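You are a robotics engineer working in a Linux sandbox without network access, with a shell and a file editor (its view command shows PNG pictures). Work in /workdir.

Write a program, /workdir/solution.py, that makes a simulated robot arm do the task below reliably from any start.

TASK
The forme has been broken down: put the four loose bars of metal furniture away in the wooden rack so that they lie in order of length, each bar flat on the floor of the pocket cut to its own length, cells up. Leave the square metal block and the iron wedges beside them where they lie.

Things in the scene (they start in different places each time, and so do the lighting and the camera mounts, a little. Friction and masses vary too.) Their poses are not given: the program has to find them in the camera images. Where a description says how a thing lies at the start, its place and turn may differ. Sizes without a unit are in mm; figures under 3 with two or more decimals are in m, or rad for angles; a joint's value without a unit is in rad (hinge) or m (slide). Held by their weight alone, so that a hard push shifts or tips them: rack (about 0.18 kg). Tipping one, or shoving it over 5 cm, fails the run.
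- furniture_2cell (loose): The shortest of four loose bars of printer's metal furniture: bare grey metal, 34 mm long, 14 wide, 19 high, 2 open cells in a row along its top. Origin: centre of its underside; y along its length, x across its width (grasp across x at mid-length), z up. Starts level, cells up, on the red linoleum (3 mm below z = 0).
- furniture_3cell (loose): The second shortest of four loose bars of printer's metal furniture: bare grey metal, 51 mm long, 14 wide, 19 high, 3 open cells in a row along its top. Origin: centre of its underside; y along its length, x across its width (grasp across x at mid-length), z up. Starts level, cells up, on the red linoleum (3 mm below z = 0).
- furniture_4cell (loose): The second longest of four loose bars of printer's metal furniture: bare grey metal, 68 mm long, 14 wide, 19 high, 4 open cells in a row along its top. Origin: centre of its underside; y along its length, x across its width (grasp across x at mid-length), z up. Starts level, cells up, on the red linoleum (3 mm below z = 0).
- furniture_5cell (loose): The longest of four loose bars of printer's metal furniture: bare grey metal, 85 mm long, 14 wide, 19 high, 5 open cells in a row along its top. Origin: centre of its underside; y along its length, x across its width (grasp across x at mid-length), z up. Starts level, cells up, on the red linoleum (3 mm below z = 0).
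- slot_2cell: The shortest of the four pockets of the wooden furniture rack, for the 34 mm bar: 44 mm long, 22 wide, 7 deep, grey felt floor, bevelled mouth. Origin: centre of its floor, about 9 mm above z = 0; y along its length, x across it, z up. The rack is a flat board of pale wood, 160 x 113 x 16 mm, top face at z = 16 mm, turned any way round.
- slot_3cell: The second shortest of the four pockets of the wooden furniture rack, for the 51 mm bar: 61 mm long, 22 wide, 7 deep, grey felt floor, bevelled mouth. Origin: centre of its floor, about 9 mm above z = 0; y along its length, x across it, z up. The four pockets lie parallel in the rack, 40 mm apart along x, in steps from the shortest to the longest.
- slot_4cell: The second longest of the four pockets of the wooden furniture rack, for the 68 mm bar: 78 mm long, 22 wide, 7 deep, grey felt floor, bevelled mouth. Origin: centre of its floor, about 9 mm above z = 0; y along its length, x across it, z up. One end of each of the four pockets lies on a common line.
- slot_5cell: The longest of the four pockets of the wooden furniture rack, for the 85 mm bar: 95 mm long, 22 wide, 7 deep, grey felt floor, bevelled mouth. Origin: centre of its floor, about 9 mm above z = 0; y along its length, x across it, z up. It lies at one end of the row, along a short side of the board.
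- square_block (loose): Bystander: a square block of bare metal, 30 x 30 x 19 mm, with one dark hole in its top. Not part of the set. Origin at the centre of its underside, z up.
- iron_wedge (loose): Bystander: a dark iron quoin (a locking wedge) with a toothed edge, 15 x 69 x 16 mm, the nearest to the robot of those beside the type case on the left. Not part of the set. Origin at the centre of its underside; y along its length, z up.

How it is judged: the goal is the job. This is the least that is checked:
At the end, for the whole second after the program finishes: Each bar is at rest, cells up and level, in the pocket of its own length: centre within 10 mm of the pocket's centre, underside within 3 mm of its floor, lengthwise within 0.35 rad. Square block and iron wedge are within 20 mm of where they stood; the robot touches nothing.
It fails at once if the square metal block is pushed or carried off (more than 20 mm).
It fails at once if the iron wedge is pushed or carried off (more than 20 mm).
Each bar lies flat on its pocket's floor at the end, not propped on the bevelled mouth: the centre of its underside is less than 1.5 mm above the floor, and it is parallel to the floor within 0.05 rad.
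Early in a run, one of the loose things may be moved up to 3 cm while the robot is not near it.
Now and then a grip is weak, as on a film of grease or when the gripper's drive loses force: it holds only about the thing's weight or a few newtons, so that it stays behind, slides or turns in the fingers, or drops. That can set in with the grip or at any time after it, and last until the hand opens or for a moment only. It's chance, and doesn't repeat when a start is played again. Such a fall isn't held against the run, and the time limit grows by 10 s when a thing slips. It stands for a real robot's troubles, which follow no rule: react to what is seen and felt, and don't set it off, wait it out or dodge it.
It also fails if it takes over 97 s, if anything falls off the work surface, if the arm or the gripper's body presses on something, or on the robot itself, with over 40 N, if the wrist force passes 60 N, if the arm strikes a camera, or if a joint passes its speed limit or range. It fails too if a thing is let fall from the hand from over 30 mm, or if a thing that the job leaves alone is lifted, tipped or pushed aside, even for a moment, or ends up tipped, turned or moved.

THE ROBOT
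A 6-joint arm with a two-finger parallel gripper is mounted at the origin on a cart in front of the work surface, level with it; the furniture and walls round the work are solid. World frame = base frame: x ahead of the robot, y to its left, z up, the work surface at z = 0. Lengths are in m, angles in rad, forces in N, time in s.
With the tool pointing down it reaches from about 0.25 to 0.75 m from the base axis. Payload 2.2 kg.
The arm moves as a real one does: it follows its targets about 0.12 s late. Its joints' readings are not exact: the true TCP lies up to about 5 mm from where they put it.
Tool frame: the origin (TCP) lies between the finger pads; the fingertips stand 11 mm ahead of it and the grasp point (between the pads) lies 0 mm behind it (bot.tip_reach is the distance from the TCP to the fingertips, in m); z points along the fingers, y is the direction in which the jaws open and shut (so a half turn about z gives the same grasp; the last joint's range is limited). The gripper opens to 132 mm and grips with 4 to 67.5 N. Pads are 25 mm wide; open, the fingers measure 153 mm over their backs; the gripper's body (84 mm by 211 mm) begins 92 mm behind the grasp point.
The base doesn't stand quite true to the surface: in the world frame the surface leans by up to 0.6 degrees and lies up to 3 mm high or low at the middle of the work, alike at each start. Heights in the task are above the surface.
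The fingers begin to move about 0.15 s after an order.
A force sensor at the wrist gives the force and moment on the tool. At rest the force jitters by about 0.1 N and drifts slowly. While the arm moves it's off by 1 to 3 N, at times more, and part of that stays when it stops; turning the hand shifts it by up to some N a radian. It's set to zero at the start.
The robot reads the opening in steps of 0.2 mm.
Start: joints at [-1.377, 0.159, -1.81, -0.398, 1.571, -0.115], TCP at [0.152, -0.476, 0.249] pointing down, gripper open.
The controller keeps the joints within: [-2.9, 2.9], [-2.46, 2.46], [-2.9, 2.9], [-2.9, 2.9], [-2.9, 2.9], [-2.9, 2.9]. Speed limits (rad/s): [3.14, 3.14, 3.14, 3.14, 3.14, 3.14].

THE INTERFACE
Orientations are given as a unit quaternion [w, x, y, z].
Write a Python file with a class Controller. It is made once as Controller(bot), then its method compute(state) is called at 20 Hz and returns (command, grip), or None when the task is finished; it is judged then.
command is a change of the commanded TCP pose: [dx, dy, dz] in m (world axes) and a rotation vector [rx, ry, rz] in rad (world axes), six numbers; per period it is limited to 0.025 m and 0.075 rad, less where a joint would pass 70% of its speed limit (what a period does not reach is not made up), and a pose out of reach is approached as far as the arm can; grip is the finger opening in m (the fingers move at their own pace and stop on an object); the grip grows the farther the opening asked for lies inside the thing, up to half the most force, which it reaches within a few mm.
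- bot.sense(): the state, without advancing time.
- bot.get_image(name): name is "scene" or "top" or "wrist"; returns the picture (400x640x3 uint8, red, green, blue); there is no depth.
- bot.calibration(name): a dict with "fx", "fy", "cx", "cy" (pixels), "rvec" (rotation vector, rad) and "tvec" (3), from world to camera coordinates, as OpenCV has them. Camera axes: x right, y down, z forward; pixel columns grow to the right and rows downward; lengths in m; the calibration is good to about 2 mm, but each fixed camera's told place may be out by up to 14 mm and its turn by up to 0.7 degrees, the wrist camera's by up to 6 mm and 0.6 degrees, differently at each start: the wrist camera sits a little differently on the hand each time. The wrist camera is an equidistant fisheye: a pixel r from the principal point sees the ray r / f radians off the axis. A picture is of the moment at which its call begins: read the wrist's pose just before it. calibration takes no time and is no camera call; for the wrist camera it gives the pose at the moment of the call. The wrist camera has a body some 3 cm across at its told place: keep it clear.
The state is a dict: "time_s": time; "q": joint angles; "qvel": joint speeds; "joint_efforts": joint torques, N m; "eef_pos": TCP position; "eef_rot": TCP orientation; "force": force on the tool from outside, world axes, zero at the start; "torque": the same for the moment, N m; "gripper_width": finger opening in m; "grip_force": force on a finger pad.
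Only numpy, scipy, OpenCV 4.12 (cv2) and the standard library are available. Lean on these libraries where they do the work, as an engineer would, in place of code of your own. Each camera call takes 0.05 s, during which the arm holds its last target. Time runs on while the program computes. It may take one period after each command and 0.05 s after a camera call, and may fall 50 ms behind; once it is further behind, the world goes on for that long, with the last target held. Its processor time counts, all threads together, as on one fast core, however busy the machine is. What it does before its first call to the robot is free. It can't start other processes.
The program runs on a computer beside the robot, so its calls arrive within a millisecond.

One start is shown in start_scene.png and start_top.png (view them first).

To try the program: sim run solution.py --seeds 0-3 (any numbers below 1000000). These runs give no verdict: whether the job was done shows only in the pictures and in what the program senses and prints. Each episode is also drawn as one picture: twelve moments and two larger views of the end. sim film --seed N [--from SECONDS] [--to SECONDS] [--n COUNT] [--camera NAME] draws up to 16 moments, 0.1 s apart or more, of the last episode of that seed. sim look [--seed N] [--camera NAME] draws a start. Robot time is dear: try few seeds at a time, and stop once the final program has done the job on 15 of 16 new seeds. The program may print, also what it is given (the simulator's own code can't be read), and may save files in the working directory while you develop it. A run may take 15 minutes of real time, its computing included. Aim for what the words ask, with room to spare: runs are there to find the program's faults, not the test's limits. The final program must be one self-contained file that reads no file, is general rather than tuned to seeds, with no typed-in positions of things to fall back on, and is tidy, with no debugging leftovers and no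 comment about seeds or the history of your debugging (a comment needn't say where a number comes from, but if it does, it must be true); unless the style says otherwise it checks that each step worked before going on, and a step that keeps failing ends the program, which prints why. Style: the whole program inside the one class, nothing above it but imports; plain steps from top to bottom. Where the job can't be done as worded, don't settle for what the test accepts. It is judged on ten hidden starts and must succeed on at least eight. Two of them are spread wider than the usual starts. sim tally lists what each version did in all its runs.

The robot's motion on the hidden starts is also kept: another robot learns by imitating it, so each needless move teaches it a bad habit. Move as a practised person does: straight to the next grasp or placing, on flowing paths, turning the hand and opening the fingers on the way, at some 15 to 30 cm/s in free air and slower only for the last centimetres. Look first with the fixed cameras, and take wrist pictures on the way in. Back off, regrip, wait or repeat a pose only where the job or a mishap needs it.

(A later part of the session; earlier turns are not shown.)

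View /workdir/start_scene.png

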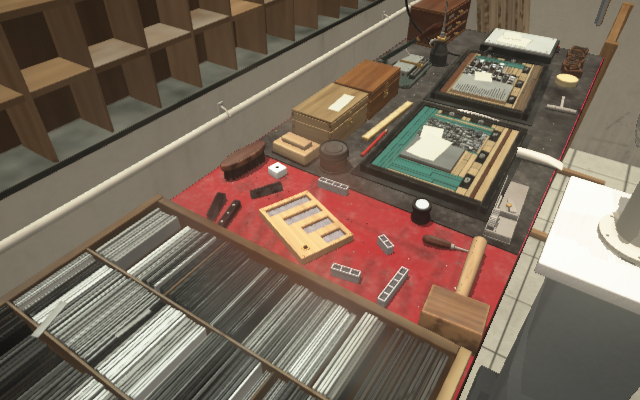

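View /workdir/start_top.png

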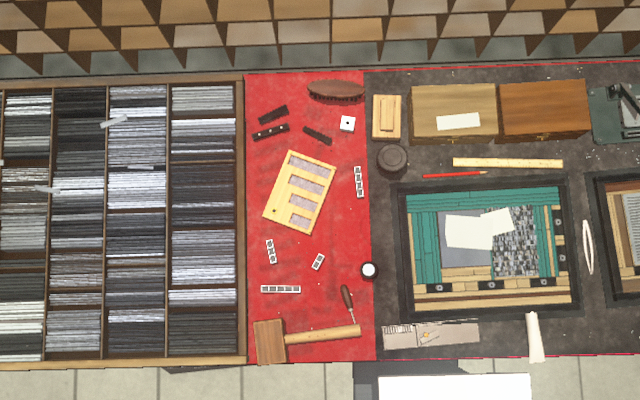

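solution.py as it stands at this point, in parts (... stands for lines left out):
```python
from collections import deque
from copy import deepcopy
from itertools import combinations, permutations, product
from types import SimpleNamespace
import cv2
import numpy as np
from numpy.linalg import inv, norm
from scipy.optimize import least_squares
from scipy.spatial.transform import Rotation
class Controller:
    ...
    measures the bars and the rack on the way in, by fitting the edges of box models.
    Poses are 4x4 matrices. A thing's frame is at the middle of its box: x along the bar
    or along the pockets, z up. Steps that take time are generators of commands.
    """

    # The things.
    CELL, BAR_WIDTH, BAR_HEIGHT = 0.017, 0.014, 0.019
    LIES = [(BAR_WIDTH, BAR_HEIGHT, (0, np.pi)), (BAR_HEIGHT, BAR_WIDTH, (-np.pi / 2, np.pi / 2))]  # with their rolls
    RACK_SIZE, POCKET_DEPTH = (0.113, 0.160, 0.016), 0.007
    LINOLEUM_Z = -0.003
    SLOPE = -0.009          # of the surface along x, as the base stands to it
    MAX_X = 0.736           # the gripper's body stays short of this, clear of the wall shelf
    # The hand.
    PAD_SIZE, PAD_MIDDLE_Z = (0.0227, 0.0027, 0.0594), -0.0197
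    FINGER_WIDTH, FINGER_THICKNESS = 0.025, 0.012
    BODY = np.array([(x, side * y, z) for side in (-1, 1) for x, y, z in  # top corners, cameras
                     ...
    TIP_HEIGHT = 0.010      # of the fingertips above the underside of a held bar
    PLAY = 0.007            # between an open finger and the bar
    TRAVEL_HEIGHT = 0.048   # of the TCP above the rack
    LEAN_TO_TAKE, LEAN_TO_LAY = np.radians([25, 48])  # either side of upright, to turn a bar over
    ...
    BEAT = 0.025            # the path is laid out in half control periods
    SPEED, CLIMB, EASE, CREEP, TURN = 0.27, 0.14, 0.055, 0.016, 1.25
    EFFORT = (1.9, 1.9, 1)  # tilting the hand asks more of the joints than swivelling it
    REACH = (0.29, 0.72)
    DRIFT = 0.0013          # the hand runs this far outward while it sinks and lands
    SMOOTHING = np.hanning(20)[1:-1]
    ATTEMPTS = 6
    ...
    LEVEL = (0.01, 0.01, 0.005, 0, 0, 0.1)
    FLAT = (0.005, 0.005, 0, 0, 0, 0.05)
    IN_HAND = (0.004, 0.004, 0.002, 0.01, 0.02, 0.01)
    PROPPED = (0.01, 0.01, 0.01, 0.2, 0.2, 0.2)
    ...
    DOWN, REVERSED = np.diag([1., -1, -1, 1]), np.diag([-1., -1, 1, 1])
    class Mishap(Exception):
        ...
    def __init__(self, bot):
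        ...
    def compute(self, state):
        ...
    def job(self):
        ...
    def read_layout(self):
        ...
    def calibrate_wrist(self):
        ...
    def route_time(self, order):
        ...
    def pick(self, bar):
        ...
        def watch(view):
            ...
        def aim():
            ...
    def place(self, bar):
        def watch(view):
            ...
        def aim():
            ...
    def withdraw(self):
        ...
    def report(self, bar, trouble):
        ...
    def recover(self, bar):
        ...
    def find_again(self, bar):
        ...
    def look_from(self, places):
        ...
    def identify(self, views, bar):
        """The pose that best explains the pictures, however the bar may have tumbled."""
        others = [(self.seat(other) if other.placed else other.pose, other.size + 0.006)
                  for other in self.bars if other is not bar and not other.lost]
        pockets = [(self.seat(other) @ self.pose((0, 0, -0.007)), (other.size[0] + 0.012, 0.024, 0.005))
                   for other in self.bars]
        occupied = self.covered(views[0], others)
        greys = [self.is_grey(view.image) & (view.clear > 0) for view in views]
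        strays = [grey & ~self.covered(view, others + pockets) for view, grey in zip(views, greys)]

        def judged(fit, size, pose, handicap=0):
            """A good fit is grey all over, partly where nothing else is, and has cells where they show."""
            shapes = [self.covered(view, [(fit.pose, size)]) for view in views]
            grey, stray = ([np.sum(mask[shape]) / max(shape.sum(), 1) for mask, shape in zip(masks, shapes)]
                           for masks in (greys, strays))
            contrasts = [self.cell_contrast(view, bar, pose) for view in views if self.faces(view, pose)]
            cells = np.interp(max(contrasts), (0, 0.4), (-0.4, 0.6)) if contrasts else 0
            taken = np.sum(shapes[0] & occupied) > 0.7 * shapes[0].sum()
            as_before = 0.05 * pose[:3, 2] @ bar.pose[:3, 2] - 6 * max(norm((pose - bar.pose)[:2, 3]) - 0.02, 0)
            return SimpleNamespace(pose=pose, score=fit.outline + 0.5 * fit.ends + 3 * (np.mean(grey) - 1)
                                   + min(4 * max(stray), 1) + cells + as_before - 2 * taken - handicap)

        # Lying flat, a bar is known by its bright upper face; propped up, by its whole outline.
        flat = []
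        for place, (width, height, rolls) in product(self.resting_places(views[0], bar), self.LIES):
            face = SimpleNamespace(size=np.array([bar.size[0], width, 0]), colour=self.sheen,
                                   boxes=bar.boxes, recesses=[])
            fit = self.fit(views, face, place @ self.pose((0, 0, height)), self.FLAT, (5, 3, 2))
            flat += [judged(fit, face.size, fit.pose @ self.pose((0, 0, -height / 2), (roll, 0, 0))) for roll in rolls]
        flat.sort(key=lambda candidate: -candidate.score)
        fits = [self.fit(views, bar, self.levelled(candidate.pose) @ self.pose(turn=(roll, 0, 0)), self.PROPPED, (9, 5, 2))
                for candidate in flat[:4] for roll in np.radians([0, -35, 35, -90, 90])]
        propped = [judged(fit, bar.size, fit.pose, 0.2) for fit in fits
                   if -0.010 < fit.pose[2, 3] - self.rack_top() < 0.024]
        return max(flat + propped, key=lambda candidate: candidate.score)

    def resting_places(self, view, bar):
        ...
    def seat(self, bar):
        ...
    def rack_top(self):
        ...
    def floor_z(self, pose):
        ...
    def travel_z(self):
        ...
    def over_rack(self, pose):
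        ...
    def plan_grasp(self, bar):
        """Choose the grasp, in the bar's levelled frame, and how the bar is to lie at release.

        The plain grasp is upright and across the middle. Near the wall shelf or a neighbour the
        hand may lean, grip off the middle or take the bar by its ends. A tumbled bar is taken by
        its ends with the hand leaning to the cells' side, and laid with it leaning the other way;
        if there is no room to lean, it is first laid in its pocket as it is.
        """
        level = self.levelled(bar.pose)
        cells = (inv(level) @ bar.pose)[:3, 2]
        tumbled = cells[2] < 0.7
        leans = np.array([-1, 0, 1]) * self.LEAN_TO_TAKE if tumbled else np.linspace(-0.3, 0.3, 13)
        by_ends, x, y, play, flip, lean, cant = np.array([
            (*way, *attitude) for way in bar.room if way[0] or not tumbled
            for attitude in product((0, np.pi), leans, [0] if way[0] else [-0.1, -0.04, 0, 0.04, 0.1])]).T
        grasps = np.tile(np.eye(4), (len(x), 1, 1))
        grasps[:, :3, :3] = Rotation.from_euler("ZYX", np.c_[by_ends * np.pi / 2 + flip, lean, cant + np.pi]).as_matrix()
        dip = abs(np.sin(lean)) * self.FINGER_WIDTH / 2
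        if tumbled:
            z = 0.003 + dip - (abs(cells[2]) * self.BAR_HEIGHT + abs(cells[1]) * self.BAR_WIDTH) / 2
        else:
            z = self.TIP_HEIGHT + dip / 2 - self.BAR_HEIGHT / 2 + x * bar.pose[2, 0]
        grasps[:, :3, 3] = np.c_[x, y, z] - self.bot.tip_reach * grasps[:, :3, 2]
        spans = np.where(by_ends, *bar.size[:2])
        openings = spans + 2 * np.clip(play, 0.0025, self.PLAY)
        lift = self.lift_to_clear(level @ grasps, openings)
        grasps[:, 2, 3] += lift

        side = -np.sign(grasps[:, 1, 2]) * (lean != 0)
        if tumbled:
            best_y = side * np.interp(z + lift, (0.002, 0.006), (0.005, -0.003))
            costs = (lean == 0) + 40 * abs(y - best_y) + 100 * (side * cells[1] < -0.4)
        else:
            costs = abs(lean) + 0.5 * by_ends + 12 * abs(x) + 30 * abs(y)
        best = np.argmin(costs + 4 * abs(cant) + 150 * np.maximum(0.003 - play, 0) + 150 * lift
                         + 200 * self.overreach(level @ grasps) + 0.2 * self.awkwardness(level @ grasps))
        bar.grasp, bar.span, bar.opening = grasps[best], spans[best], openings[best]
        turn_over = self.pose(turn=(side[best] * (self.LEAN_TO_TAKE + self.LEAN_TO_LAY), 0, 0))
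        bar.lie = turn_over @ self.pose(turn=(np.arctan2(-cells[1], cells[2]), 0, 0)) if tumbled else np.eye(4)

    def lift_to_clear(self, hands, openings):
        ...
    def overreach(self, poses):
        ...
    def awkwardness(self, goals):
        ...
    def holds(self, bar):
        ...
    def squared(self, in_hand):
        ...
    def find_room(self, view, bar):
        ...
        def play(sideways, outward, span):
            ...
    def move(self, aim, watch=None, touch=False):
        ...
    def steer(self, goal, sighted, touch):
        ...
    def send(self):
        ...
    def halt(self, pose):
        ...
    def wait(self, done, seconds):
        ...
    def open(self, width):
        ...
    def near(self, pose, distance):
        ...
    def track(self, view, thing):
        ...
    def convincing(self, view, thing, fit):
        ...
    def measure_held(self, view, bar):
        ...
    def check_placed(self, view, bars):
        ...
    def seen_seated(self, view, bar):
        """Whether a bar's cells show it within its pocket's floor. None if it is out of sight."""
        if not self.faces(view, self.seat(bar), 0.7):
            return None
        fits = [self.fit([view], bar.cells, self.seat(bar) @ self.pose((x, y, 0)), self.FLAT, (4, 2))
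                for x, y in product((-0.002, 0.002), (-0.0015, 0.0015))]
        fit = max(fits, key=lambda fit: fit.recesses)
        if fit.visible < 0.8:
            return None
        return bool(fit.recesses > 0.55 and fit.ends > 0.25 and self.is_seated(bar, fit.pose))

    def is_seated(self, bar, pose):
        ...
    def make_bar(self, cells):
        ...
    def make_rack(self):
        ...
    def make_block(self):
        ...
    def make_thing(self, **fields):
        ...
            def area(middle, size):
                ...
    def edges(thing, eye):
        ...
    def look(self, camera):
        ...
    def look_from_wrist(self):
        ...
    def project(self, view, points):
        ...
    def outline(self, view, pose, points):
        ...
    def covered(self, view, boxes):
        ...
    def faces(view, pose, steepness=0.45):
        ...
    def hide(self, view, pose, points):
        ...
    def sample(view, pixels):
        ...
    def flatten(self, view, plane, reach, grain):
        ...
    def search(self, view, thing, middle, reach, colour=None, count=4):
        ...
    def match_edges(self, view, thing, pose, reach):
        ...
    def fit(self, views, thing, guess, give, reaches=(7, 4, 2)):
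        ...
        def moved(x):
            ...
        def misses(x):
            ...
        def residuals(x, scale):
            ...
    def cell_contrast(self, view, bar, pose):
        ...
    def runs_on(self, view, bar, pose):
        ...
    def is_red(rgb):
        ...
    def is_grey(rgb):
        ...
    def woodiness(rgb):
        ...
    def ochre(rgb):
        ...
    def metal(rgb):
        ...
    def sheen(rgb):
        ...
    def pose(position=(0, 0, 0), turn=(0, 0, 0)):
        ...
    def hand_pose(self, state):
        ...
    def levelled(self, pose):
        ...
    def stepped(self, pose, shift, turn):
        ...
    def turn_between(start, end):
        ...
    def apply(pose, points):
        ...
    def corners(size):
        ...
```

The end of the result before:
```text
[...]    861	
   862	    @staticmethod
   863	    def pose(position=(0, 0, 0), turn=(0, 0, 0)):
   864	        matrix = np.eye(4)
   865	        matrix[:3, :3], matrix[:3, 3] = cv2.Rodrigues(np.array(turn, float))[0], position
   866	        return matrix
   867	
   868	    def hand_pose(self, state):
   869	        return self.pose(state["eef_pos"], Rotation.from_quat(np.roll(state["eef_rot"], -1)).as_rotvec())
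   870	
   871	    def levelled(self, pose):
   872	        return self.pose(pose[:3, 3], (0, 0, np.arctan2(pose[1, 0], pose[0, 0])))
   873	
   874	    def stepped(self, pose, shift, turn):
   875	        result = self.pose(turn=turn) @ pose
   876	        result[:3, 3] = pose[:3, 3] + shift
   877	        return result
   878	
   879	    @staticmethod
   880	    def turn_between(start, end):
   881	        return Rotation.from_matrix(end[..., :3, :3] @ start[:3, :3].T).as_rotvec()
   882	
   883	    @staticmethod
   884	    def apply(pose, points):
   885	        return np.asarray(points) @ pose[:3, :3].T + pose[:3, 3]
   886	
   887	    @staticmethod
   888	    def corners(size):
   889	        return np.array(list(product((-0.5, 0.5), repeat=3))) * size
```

```bash
cd /workdir && cat ed.py dev_tail.py; awk 'length>120{print FILENAME": "FNR": "length}' solution.py; python3 -m pyflakes solution.py; sim tally | tail -30
```

```text
import re
class Ed:
    def __init__(s,f='solution.py'): s.f=f; s.s=open(f).read()
    def rep(s,a,b):
        assert s.s.count(a)==1,(s.s.count(a),a); s.s=s.s.replace(a,b)
    def fn(s,name,new):
        m=re.search(r'^    def %s\(.*?(?=^    (?:def |@|# ---)|\Z)'%name,s.s,re.S|re.M); assert m,name
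        s.s=s.s[:m.start()]+(new.strip('\n')+'\n\n' if new else '')+s.s[m.end():]
    def save(s): open(s.f,'w').write(s.s)


import pickle, time, os, hashlib
Base = Controller
class Controller(Base):
    def __init__(s, bot):
        super().__init__(bot); s.log=[]; s.tr=[]; s.ev=[]; np.set_printoptions(precision=1, suppress=True, linewidth=200)
    def say(s,*a): s.ev.append('%.2f #%d '%(s.state['time_s'],len(s.log)-1)+' '.join(map(str,a)))
    def look(s, cam):
        st=s.bot.sense(); c=s.bot.calibration(cam); v=super().look(cam); s.log.append((cam,st,c,np.uint8(v.image))); return v
    def fit(s, views, thing, guess, give, *a):
        f=super().fit(views,thing,guess,give,*a); p=f.pose
        if give is s.IN_HAND or not hasattr(thing,'name'): p=inv(views[0].hand)@p
        seated=give is s.FLAT and not thing.boxes and a==((4,2),)
        if seated: p=inv(s.seat(thing))@p
        kind={id(s.IN_HAND):'hand',id(s.FLAT):'seated' if seated else 'flat',id(s.PROPPED):'tumbled'}.get(id(give),'')
        if not getattr(s,'quiet',0) and (a!=((2,),) or f.ends>.2): s.say('  fit',getattr(thing,'name','pads'),kind,p[:3,3]*1e3,Rotation.from_matrix(p[:3,:3]).as_euler('ZYX',True),'vis %.2f out %.2f rec %.2f ends %.2f'%(f.visible,f.outline,f.recesses,f.ends))
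        if kind=='seated' and f.visible>.8 and (len(s.log),f.recesses)>getattr(thing,'key',(0,0)): thing.key=(len(s.log),f.recesses); thing.res='%s%.2f'%(p[:2,3]*1e3,f.recesses)
        return f
    def search(s,*a,**k):
        r=super().search(*a,**k); s.say('  search',a[1].name,len(r)); return r
    def pick(s,bar):
        yield from super().pick(bar); s.say('PICKED',bar.name,s.hand[:3,3]*1e3,'in hand',bar.in_hand[:3,3]*1e3,'open %.0f'%(bar.opening*1e3),Rotation.from_matrix((bar.grasp@s.DOWN)[:3,:3]).as_euler('ZYX',True),'bar-rack z %.1f'%((bar.pose[2,3]-s.rack.pose[2,3])*1e3))
    def open(s,w):
        if s.held: s.say('RELEASE',(inv(s.seat(s.held))@s.hand@s.held.in_hand)[:3,3]*1e3,s.state['force'],'grip %.0f'%s.state['grip_force'])
        yield from super().open(w)
    def compute(s, st):
        try: r=super().compute(st)
        except Exception:
            import traceback; print(traceback.format_exc()); r=None
        s.tr.append((st,s.command[:3,3].copy(),s.grip))
        if not hasattr(s,'fh'): s.fh=open('data/live_%s.pkl'%hashlib.md5(s.log[0][2]['tvec'].tobytes()).hexdigest()[:5],'wb'); s.n=(0,0,0)
        pickle.dump([a[k:] for a,k in zip((s.log,s.tr,s.ev),s.n)],s.fh); s.fh.flush(); s.n=(len(s.log),len(s.tr),len(s.ev))
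        if r is None:
            s.look('wrist'); s.look('scene')
            n='data/r_%s.pkl'%hashlib.md5(s.log[0][2]['tvec'].tobytes()+str(time.time()).encode()).hexdigest()[:5]; pickle.dump((s.log,s.tr,s.ev),open(n,'wb')); print(n)
            print('\n'.join(e for e in s.ev if '   ' not in e[:16] or 'pads' in e)); print('seated',*[getattr(b.cells,'res',None) for b in s.bars])
        return r
solution.py: 288: 123
solution.py: 342: 121
versions 1-3: 4 runs
version 4, probe2.py: 1 runs, on seeds 2; peak wrist force 27 N, highest fall 0 mm, largest shift of a thing to be left alone 0 mm
version 5, dev.py: 1 runs, on seeds 0; peak wrist force 8 N, highest fall 0 mm, largest shift of a thing to be left alone 0 mm
version 6, dev.py: 2 runs, on seeds 0-1; peak wrist force 13 N, highest fall 0 mm, largest shift of a thing to be left alone 0 mm
version 7, dev.py: 3 runs, on seeds 1,6,24; peak wrist force 10 N, highest fall 0 mm, largest shift of a thing to be left alone 0 mm
version 8, dev.py: 4 runs, on seeds 12,23,25,27; peak wrist force 20 N, highest fall 0 mm, largest shift of a thing to be left alone 0 mm
version 9, dev.py: 3 runs, on seeds 12,25,27; peak wrist force 11 N, highest fall 0 mm, largest shift of a thing to be left alone 0 mm
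version 10, dev.py: 1 runs, on seeds 3; peak wrist force 63 N, highest fall 1 mm, largest shift of a thing to be left alone 0 mm
version 11, dev.py: 1 runs, on seeds 3; peak wrist force 13 N, highest fall 2 mm, largest shift of a thing to be left alone 0 mm
version 12, dev.py: 1 runs, on seeds 3; peak wrist force 20 N, highest fall 3 mm, largest shift of a thing to be left alone 0 mm
version 13, dev.py: 1 runs, on seeds 5; peak wrist force 34 N, highest fall 4 mm, largest shift of a thing to be left alone 0 mm
version 14, dev.py: 1 runs, on seeds 5; peak wrist force 9 N, highest fall 4 mm, largest shift of a thing to be left alone 0 mm
version 15, dev.py: 1 runs, on seeds 5; peak wrist force 13 N, highest fall 7 mm, largest shift of a thing to be left alone 0 mm
The program as it stands hasn't run.
```

```bash
cd /workdir && cp solution.py sol_v15.py && cat > e1.py <<'E'
from ed import Ed
e=Ed()
e.rep('''    LIES = [(BAR_WIDTH, BAR_HEIGHT, (0, np.pi)), (BAR_HEIGHT, BAR_WIDTH, (-np.pi / 2, np.pi / 2))]  # with their rolls
''','''    LIES = [(BAR_WIDTH, BAR_HEIGHT, (0, np.pi)),  # the ways a bar can lie flat: width, height, rolls
            (BAR_HEIGHT, BAR_WIDTH, (-np.pi / 2, np.pi / 2))]
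''')
e.rep('''        fits = [self.fit(views, bar, self.levelled(candidate.pose) @ self.pose(turn=(roll, 0, 0)), self.PROPPED, (9, 5, 2))
                for candidate in flat[:4] for roll in np.radians([0, -35, 35, -90, 90])]
''','''        guesses = [self.levelled(candidate.pose) @ self.pose(turn=(roll, 0, 0))
                   for candidate in flat[:4] for roll in np.radians([0, -35, 35, -90, 90])]
        fits = [self.fit(views, bar, guess, self.PROPPED, (9, 5, 2)) for guess in guesses]
''')
e.rep('''        grasps = np.tile(np.eye(4), (len(x), 1, 1))
        grasps[:, :3, :3] = Rotation.from_euler("ZYX", np.c_[by_ends * np.pi / 2 + flip, lean, cant + np.pi]).as_matrix()
''','''        angles = np.c_[by_ends * np.pi / 2 + flip, lean, cant + np.pi]
        grasps = np.tile(np.eye(4), (len(x), 1, 1))
        grasps[:, :3, :3] = Rotation.from_euler("ZYX", angles).as_matrix()
''')
e.rep('''        if fit.visible < 0.8:
            return None''','''        if fit.visible < 0.8 or fit.end_hidden:
            return None''')
e.save()
E
python3 e1.py
cat >> dev_tail.py <<'E'
    def seen_seated(s,view,bar):
        r=super().seen_seated(view,bar); s.say('SEEN',bar.name,r); return r
E
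cat solution.py dev_tail.py > dev.py; sim run dev.py --seeds 40-42
```

```text
seed 40: ran (25.49 s, 0.24 s of it while the program computed)
  peaks (forces smoothed over 0.04 s; joint_speed as a share of its limit): {'wrist_N': 8.07, 'joint_speed': 0.57}
  printed:
    All four bars lie in their pockets.
    data/r_c232e.pkl
    0.00 #1   fit pads  [-0.4 -2.5  2.4] [-0.1 -0.1  0.2] vis 1.00 out 1.00 rec 0.00 ends 1.00
    4.93 #5 PICKED 4-cell bar [363.6 289.3  16.2] in hand [-0.2  0.  12.5] open 28 [ 0.  0. -0.] bar-rack z 0.7
    7.39 #8 RELEASE [1.3 0.6 0.8] [-1.2  0.6  5.7] grip 34
    7.64 #9 SEEN 4-cell bar True
    11.04 #12 PICKED 3-cell bar [441.  357.1  15.5] in hand [ 0.2  0.  12.5] open 28 [ 0.  0. -0.] bar-rack z -0.2
    13.04 #15 RELEASE [ 0.5 -1.1  0. ] [-1.4 -0.2  4. ] grip 34
    13.29 #16 SEEN 3-cell bar True
    15.59 #19 PICKED 2-cell bar [493.2 379.2  15.1] in hand [ 0.3  0.  12.5] open 28 [ 0.  0. -0.] bar-rack z -0.2
    17.64 #22 RELEASE [ 0.6 -0.9 -1.8] [-1.4 -0.2  5.2] grip 34
    17.89 #23 SEEN 2-cell bar True
    20.44 #26 PICKED 5-cell bar [633.8 262.9  13.8] in hand [ 0.3  0.  12.3] open 28 [ 0.  0. -0.] bar-rack z -1.9
    22.74 #30 RELEASE [ 0.6 -1.1 -0.1] [-1.5  0.1  4.3] grip 34
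    22.99 #31 SEEN 5-cell bar None
    24.04 #32 SEEN 5-cell bar True
    24.04 #32 SEEN 4-cell bar True
    24.04 #32 SEEN 3-cell bar True
    24.04 #32 SEEN 2-cell bar True
    seated [ 1.6 -0.8]0.99 [0.6 1.6]1.00 [ 0.7 -0.7]1.00 [ 0.4 -0.6]0.80
seed 41: ran (24.77 s, 0.12 s of it while the program computed)
  peaks (forces smoothed over 0.04 s; joint_speed as a share of its limit): {'wrist_N': 9.73, 'joint_speed': 0.41}
  printed:
    All four bars lie in their pockets.
    data/r_c4a7b.pkl
    0.00 #1   fit pads  [ 3.4  1.8 -6.7] [ 0.1 -0.2 -0.2] vis 1.00 out 0.99 rec 0.00 ends 0.99
    5.17 #5 PICKED 5-cell bar [638.1 229.8  13. ] in hand [-0.8  0.  13.1] open 28 [180.   -2.9   0. ] bar-rack z -2.4
    7.88 #8 RELEASE [ 1.2  0.5 -4. ] [-2.2 -1.3  5. ] grip 34
    8.12 #9 SEEN 5-cell bar None
    10.22 #12 PICKED 2-cell bar [363.6 354.9  17.2] in hand [ 0.3  0.  12.4] open 28 [ 0.  0. -0.] bar-rack z 0.9
    12.53 #16 RELEASE [-0.5  0.8  2.4] [-1.5 -0.5  5.1] grip 34
    12.78 #17 SEEN 2-cell bar True
    15.18 #20 PICKED 4-cell bar [417.4 377.4  14.9] in hand [ 0.3  0.  12.4] open 28 [ 0.  0. -0.] bar-rack z 0.2
    17.57 #23 RELEASE [ 0.2  0.5 -1.4] [-2.5 -1.1  7.8] grip 34
    17.82 #24 SEEN 4-cell bar True
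    20.02 #27 PICKED 3-cell bar [491.9 369.   15.5] in hand [ 0.9  0.  12.3] open 28 [ 0.  0. -0.] bar-rack z 0.2
    22.12 #30 RELEASE [1.  0.3 0. ] [-1.6 -0.3  5.7] grip 34
    22.38 #31 SEEN 3-cell bar True
    23.32 #32 SEEN 5-cell bar True
    23.32 #32 SEEN 4-cell bar True
    23.32 #32 SEEN 3-cell bar True
    23.32 #32 SEEN 2-cell bar True
    seated [0.1 0.6]0.92 [-0.2  0.4]0.99 [0.8 0.2]1.00 [0.4 0.7]1.00
seed 42: ran (26.92 s, 0.62 s of it while the program computed)
  peaks (forces smoothed over 0.04 s; joint_speed as a share of its limit): {'wrist_N': 12.42, 'joint_speed': 0.58}
  printed:
    9.2 s, 3-cell bar: the wrist camera does not show the target.
    All four bars lie in their pockets.
    data/r_1cd83.pkl
    0.00 #1   fit pads  [ 0.5 -0.6 -2.4] [-0.2  0.1 -0. ] vis 1.00 out 0.76 rec 0.00 ends 0.61
    4.85 #5 PICKED 2-cell bar [631.7 188.6  15.6] in hand [-0.4  0.  12.5] open 28 [180.    0.    2.3] bar-rack z -0.9
    7.05 #8 RELEASE [0.6 1.1 3. ] [-3.3 -0.9 10.1] grip 34
    7.30 #9 SEEN 2-cell bar True
    10.10 #15 SEEN 3-cell bar None
    10.10 #15   fit pads flat [48.  21.7 57.1] [178.9   0.2 179.9] vis 1.00 out 1.00 rec 0.00 ends 1.00
    10.10 #15   fit pads flat [47.2 24.  62.1] [178.2   0.2 179.9] vis 1.00 out 0.54 rec 0.00 ends 0.48
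    10.10 #15   fit pads flat [  -2.  -125.2   56.6] [150.8   0.1 179.8] vis 1.00 out 0.89 rec 0.00 ends 0.63
    10.10 #15   fit pads flat [  -3.  -125.7   61.6] [150.8   0.1 179.8] vis 1.00 out 0.50 rec 0.00 ends 0.29
    10.10 #15   fit pads flat [  14.  -134.1   56.7] [150.8   0.1 179.8] vis 1.00 out 0.86 rec 0.00 ends 0.63
    10.10 #15   fit pads flat [  14.3 -135.3   61.6] [150.9   0.1 179.8] vis 1.00 out 0.44 rec 0.00 ends 0.29
    10.10 #15   fit pads flat [63.8 20.9 57.2] [177.    0.2 179.9] vis 1.00 out 0.62 rec 0.00 ends 0.00
    10.10 #15   fit pads flat [62.9 19.6 62.1] [177.7   0.2 179.9] vis 1.00 out 0.34 rec 0.00 ends 0.00
    10.10 #15   fit pads flat [ 79.2 -82.4  41.3] [123.7  -0.  179.8] vis 1.00 out 0.50 rec 0.00 ends 0.32
    10.10 #15   fit pads flat [ 80.9 -82.5  46.3] [123.7  -0.  179.8] vis 1.00 out 0.50 rec 0.00 ends 0.29
    10.10 #15   fit pads flat [ 119.8 -126.8   48.3] [123.5  -0.  179.8] vis 1.00 out 0.41 rec 0.00 ends 0.32
    10.10 #15   fit pads flat [ 115.7 -117.    53.3] [123.4  -0.  179.8] vis 1.00 out 0.87 rec 0.00 ends 0.57
    10.10 #15   fit pads flat [ 112.2 -115.5   48.3] [123.7  -0.  179.8] vis 1.00 out 0.50 rec 0.00 ends 0.32
    10.10 #15   fit pads flat [ 115.6 -116.9   53.3] [123.3  -0.  179.8] vis 1.00 out 0.87 rec 0.00 ends 0.57
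    10.10 #15   fit pads flat [ 107.3 -108.1   48.3] [123.9  -0.  179.8] vis 1.00 out 0.39 rec 0.00 ends 0.32
    10.10 #15   fit pads flat [ 109.  -107.    53.4] [123.5  -0.  179.8] vis 1.00 out 0.74 rec 0.00 ends 0.57
    10.10 #15   fit pads flat [ 102.6 -101.1   48.3] [123.7  -0.  179.8] vis 1.00 out 0.39 rec 0.00 ends 0.32
    10.10 #15   fit pads flat [104.3 -99.9  53.4] [123.5  -0.  179.8] vis 1.00 out 0.74 rec 0.00 ends 0.57
    10.10 #15   fit pads flat [ 97.9 -94.   48.4] [123.9  -0.  179.8] vis 1.00 out 0.39 rec 0.00 ends 0.32
    10.10 #15   fit pads flat [ 99.6 -92.9  53.4] [123.6  -0.  179.8] vis 1.00 out 0.72 rec 0.00 ends 0.52
    10.10 #15   fit pads flat [ 150.7 -106.8   48.5] [123.4  -0.  179.8] vis 1.00 out 0.42 rec 0.00 ends 0.32
    10.10 #15   fit pads flat [148.1 -96.   53.5] [123.5  -0.  179.8] vis 1.00 out 0.60 rec 0.00 ends 0.33
    10.10 #15   fit pads flat [148.4 -92.1  48.5] [123.6  -0.  179.8] vis 1.00 out 0.50 rec 0.00 ends 0.32
    10.10 #15   fit pads flat [148.  -95.9  53.5] [123.4  -0.  179.8] vis 1.00 out 0.54 rec 0.00 ends 0.33
    10.10 #15   fit pads flat [143.4 -84.6  48.5] [123.7  -0.  179.8] vis 1.00 out 0.39 rec 0.00 ends 0.32
    10.10 #15   fit pads flat [141.4 -86.   53.5] [123.8  -0.  179.8] vis 1.00 out 0.44 rec 0.00 ends 0.29
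    10.10 #15   fit pads flat [181.3 -84.3  48.6] [123.7  -0.  179.8] vis 0.69 out 0.50 rec 0.00 ends 0.29
    10.10 #15   fit pads flat [183.6 -82.   53.6] [123.3  -0.  179.8] vis 0.65 out 0.64 rec 0.00 ends 0.48
    12.32 #17 PICKED 3-cell bar [375.3 294.1  14.6] in hand [-0.4  0.  12.4] open 28 [180.   0.   0.] bar-rack z 2.6
    14.53 #20 RELEASE [-1.4  0.4 -0.5] [-1.8  0.2  6.4] grip 34
    14.78 #21 SEEN 3-cell bar True
    17.18 #24 PICKED 4-cell bar [387.4 383.5  15.9] in hand [ 0.   0.  12.5] open 28 [ 0.  0. -0.] bar-rack z 0.6
    19.57 #27 RELEASE [-0.2  0.6 -1. ] [-2.6  0.2  7.1] grip 34
    19.82 #28 SEEN 4-cell bar True
    22.12 #31 PICKED 5-cell bar [516.  368.2  16. ] in hand [-0.4  0.  12.4] open 28 [180.   0.   0.] bar-rack z 0.1
    24.07 #33 RELEASE [ 0.2  0.9 -2.1] [-2.  -0.3  7.1] grip 34
    24.32 #34 SEEN 5-cell bar None
    25.43 #35 SEEN 5-cell bar True
    25.43 #35 SEEN 4-cell bar True
    25.43 #35 SEEN 3-cell bar True
    25.43 #35 SEEN 2-cell bar True
    seated [-0.3  0.3]0.96 [-0.3  0. ]1.00 [-1.8  0.5]0.79 [1.5 1.1]0.70
seed 40 drawn, picture: /workdir/pics/film_27_40.png
seed 41 drawn, picture: /workdir/pics/film_27_41.png
seed 42 drawn, picture: /workdir/pics/film_27_42.png
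3 run
```

```bash
cd /workdir && cat show.py; python3 show.py 1cd83 0 15 1 9 10 11 12 13 14 15 | grep -v "pads flat" | head -90
```

View /workdir/m.png

```text
from util import *
import sys
L,tr,ev=pickle.load(open(f'data/r_{sys.argv[1]}.pkl','rb'))
a,b=int(sys.argv[2]),int(sys.argv[3])
for e in ev:
    if a<=int(e.split()[1][1:])<=b: print(e)
idx=[int(x) for x in sys.argv[4:]] or list(range(a,min(b+1,len(L))))[:12]
I=[cv2.putText(L[i][3][:330,50:590,::-1].copy(),str(i),(5,25),0,.8,(0,255,0),2) for i in idx]
I+=[I[0]*0]*(-len(I)%3)
cv2.imwrite('m.png',np.vstack([np.hstack(I[i:i+3]) for i in range(0,len(I),3)]))
0.00 #0   search rack 4
0.00 #0   search square block 4
0.00 #0   search 5-cell bar 4
0.00 #0   search 4-cell bar 4
0.00 #0   search 3-cell bar 4
0.00 #0   search 2-cell bar 4
0.00 #1   fit pads  [ 0.5 -0.6 -2.4] [-0.2  0.1 -0. ] vis 1.00 out 0.76 rec 0.00 ends 0.61
3.00 #2   fit rack  [495.2 212.3   8.5] [159.5   0.    0. ] vis 0.03 out 1.00 rec 0.00 ends 0.00
3.00 #2   fit 2-cell bar  [638.5 182.5   6.5] [90.  0.  0.] vis 0.00 out 0.00 rec 0.00 ends 0.00
3.35 #3   fit rack  [494.2 215.    4.3] [160.6   0.    0. ] vis 0.40 out 1.00 rec 0.78 ends 0.96
3.35 #3   fit 2-cell bar  [632.7 188.5   3. ] [88.5  0.   0. ] vis 0.28 out 0.89 rec 1.00 ends 0.57
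3.60 #4   fit rack  [494.2 215.    4.1] [160.6   0.    0. ] vis 0.58 out 1.00 rec 0.84 ends 0.91
3.60 #4   fit 2-cell bar  [632.  189.2   2.1] [87.7  0.   0. ] vis 1.00 out 1.00 rec 0.97 ends 0.97
3.60 #4   fit 2-cell bar flat [631.9 188.9   3.1] [87.7  0.   0. ] vis 1.00 out 1.00 rec 0.97 ends 0.97
4.05 #5   fit rack  [494.2 214.9   4. ] [160.6   0.    0. ] vis 0.59 out 1.00 rec 0.90 ends 0.92
4.05 #5   fit 2-cell bar  [632.  189.2   2.2] [87.8  0.   0. ] vis 1.00 out 1.00 rec 0.90 ends 1.00
4.05 #5   fit 2-cell bar flat [631.3 172.1   2.2] [87.8  0.   0. ] vis 1.00 out 0.00 rec 0.42 ends 0.29
4.05 #5   fit 2-cell bar flat [632.  189.    3.2] [87.7  0.   0. ] vis 1.00 out 0.97 rec 0.93 ends 0.95
4.85 #5 PICKED 2-cell bar [631.7 188.6  15.6] in hand [-0.4  0.  12.5] open 28 [180.    0.    2.3] bar-rack z -0.9
5.75 #6   fit 2-cell bar hand [-0.6 -0.1 13.2] [-179.7    0.3 -179.9] vis 0.68 out 1.00 rec 0.75 ends 0.81
5.75 #6   fit rack  [493.9 214.9   3.7] [160.7   0.    0. ] vis 0.36 out 1.00 rec 0.93 ends 0.91
6.15 #7   fit 2-cell bar hand [-0.4 -0.1 12.9] [-179.8    0.6 -179.9] vis 0.68 out 0.69 rec 0.85 ends 0.48
6.15 #7   fit rack  [493.7 215.    2.4] [160.6   0.    0. ] vis 0.35 out 1.00 rec 0.91 ends 0.00
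6.45 #8   fit 2-cell bar hand [-0.3 -0.2 13.3] [-179.9    0.1 -179.9] vis 0.68 out 0.50 rec 0.78 ends 0.56
6.45 #8   fit rack  [493.6 215.1   2.1] [160.7   0.    0. ] vis 0.60 out 1.00 rec 0.97 ends 0.00
7.05 #8 RELEASE [0.6 1.1 3. ] [-3.3 -0.9 10.1] grip 34
7.30 #9   fit rack  [494.2 215.6   2. ] [161.2   0.    0. ] vis 0.58 out 1.00 rec 0.86 ends 0.00
7.30 #9   fit 2-cell bar seated [1.2 1.4 0. ] [-0.1  0.   0. ] vis 1.00 out 0.00 rec 0.78 ends 0.79
7.30 #9   fit 2-cell bar seated [1.1 1.5 0. ] [-0.2  0.   0. ] vis 1.00 out 0.00 rec 0.80 ends 0.86
7.30 #9   fit 2-cell bar seated [1.5 1.4 0. ] [-0.1  0.   0. ] vis 1.00 out 0.00 rec 0.80 ends 0.71
7.30 #9   fit 2-cell bar seated [1.5 1.5 0. ] [-0.3  0.   0. ] vis 1.00 out 0.00 rec 0.80 ends 0.71
7.30 #9 SEEN 2-cell bar True
8.15 #10   fit 3-cell bar  [400.2 289.    2.8] [105.   0.   0.] vis 0.00 out 0.00 rec 0.00 ends 0.00
8.45 #11   fit 3-cell bar  [399.4 289.2   2.8] [105.3   0.    0. ] vis 0.68 out 0.04 rec 0.06 ends 0.00
8.70 #12   fit 3-cell bar  [398.2 285.5   2.6] [105.7   0.    0. ] vis 1.00 out 0.02 rec 0.05 ends 0.02
8.70 #12   search 3-cell bar 4
8.70 #12   fit 3-cell bar  [375.4 294.6   2.7] [105.7   0.    0. ] vis 0.19 out 1.00 rec 1.00 ends 0.00
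8.70 #12   fit 3-cell bar  [396.4 284.7   2.6] [26.4  0.   0. ] vis 0.68 out 0.33 rec 0.12 ends 0.00
8.70 #12   fit 3-cell bar  [362.7 270.8   1.4] [19.7  0.   0. ] vis 0.77 out 0.23 rec 0.14 ends 0.00
8.70 #12   fit 3-cell bar  [465.  281.    2.2] [71.7  0.   0. ] vis 1.00 out 0.50 rec 0.06 ends 0.14
8.95 #13   fit 3-cell bar  [398.3 288.5   2.7] [105.3   0.    0. ] vis 1.00 out 0.01 rec 0.02 ends 0.00
8.95 #13   search 3-cell bar 4
8.95 #13   fit 3-cell bar  [375.  294.8   1.5] [106.4   0.    0. ] vis 0.22 out 1.00 rec 1.00 ends 0.00
8.95 #13   fit 3-cell bar  [397.4 283.5   2.4] [21.6  0.   0. ] vis 0.76 out 0.32 rec 0.13 ends 0.00
8.95 #13   fit 3-cell bar  [465.1 280.7   2.8] [71.7  0.   0. ] vis 1.00 out 0.50 rec 0.05 ends 0.14
8.95 #13   fit 3-cell bar  [461.2 269.    2.1] [71.7  0.   0. ] vis 1.00 out 0.41 rec 0.02 ends 0.14
9.20 #14   fit 3-cell bar  [397.7 288.3   2.8] [105.5   0.    0. ] vis 1.00 out 0.02 rec 0.03 ends 0.00
9.20 #14   search 3-cell bar 4
9.20 #14   fit 3-cell bar  [375.1 294.7   2.1] [106.   0.   0.] vis 0.26 out 1.00 rec 1.00 ends 1.00
9.20 #14   fit 3-cell bar  [465.1 280.7   2.9] [71.7  0.   0. ] vis 1.00 out 0.51 rec 0.08 ends 0.14
9.20 #14   fit 3-cell bar  [397.1 283.7   2.3] [22.3  0.   0. ] vis 0.77 out 0.32 rec 0.15 ends 0.00
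9.20 #14   fit 3-cell bar  [362.3 275.4   3.4] [3.6 0.  0. ] vis 0.80 out 0.15 rec 0.17 ends 0.00
10.10 #15   fit rack  [497.4 213.2  -0.4] [162.   0.   0.] vis 0.71 out 0.87 rec 0.78 ends 0.74
10.10 #15   fit 5-cell bar  [516.1 368.4   1.6] [134.1   0.    0. ] vis 1.00 out 1.00 rec 0.68 ends 0.86
10.10 #15   fit 5-cell bar flat [516.4 368.7   0.9] [134.1   0.    0. ] vis 1.00 out 1.00 rec 0.68 ends 0.86
10.10 #15   fit 4-cell bar  [386.8 384.1   2.2] [46.6  0.   0. ] vis 0.48 out 1.00 rec 0.98 ends 0.00
10.10 #15   fit 3-cell bar seated [-5.   1.8  0. ] [-0.1  0.   0. ] vis 0.52 out 0.00 rec 0.06 ends 0.00
10.10 #15   fit 3-cell bar seated [-4.2  4.5  0. ] [-0.3  0.   0. ] vis 0.34 out 0.00 rec 0.19 ends 0.00
10.10 #15   fit 3-cell bar seated [-0.6  0.8  0. ] [-0.1  0.   0. ] vis 0.61 out 0.00 rec 0.08 ends 0.00
10.10 #15   fit 3-cell bar seated [1.1 4.5 0. ] [-0.1  0.   0. ] vis 0.52 out 0.00 rec 0.06 ends 0.00
10.10 #15 SEEN 3-cell bar None
10.10 #15   search 3-cell bar 10
10.10 #15   search 3-cell bar 10
10.10 #15   fit 3-cell bar tumbled [374.9 294.    2.9] [106.4  -0.6   1.4] vis 1.00 out 1.00 rec 1.00 ends 1.00
10.10 #15   fit 3-cell bar tumbled [377.1 294.9   0.2] [106.2  -0.2 -24. ] vis 1.00 out 0.48 rec 0.00 ends 0.39
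10.10 #15   fit 3-cell bar tumbled [374.3 293.9   2.9] [106.5  -0.8   8.4] vis 1.00 out 1.00 rec 1.00 ends 1.00
10.10 #15   fit 3-cell bar tumbled [372.7 294.    0.7] [107.3   5.4 -91.4] vis 1.00 out 0.59 rec 0.00 ends 0.50
10.10 #15   fit 3-cell bar tumbled [372.7 294.    0.7] [107.3   5.4  88.6] vis 1.00 out 0.59 rec 0.00 ends 0.50
10.10 #15   fit 3-cell bar tumbled [374.9 294.    2.9] [106.4  -0.6   1.4] vis 1.00 out 1.00 rec 1.00 ends 1.00
10.10 #15   fit 3-cell bar tumbled [377.1 294.9   0.2] [106.2  -0.2 -24. ] vis 1.00 out 0.48 rec 0.00 ends 0.39
10.10 #15   fit 3-cell bar tumbled [374.3 293.9   2.9] [106.5  -0.8   8.4] vis 1.00 out 1.00 rec 1.00 ends 1.00
10.10 #15   fit 3-cell bar tumbled [372.7 294.    0.7] [107.3   5.4 -91.4] vis 1.00 out 0.59 rec 0.00 ends 0.50
10.10 #15   fit 3-cell bar tumbled [372.7 294.    0.7] [107.3   5.4  88.6] vis 1.00 out 0.59 rec 0.00 ends 0.50
10.10 #15   fit 3-cell bar tumbled [379.7 279.1   5.7] [106.1  -6.    1.4] vis 1.00 out 0.61 rec 0.65 ends 0.00
10.10 #15   fit 3-cell bar tumbled [379.5 279.2   4.5] [106.   -5.7   0.9] vis 1.00 out 0.62 rec 0.68 ends 0.00
10.10 #15   fit 3-cell bar tumbled [379.3 278.2   6.1] [107.    1.1   8.2] vis 1.00 out 0.61 rec 0.68 ends 0.00
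10.10 #15   fit 3-cell bar tumbled [378.6 279.8  -2.2] [106.6   8.  -76.6] vis 1.00 out 0.54 rec 0.00 ends 0.00
10.10 #15   fit 3-cell bar tumbled [378.6 279.8  -2.2] [106.6   8.  103.4] vis 1.00 out 0.54 rec 0.00 ends 0.00
10.10 #15   fit 3-cell bar tumbled [374.8 294.1   2.3] [106.4  -0.7   1.5] vis 1.00 out 1.00 rec 1.00 ends 1.00
10.10 #15   fit 3-cell bar tumbled [377.  294.9  -0.6] [106.2  -0.2 -23.6] vis 1.00 out 0.48 rec 0.00 ends 0.39
10.10 #15   fit 3-cell bar tumbled [374.2 294.1   1.9] [106.4  -1.9   8.6] vis 1.00 out 1.00 rec 1.00 ends 1.00
10.10 #15   fit 3-cell bar tumbled [372.7 294.1   0.4] [107.3   6.  -91.2] vis 1.00 out 0.59 rec 0.00 ends 0.50
10.10 #15   fit 3-cell bar tumbled [372.7 294.1   0.4] [107.3   6.   88.8] vis 1.00 out 0.59 rec 0.00 ends 0.50
```

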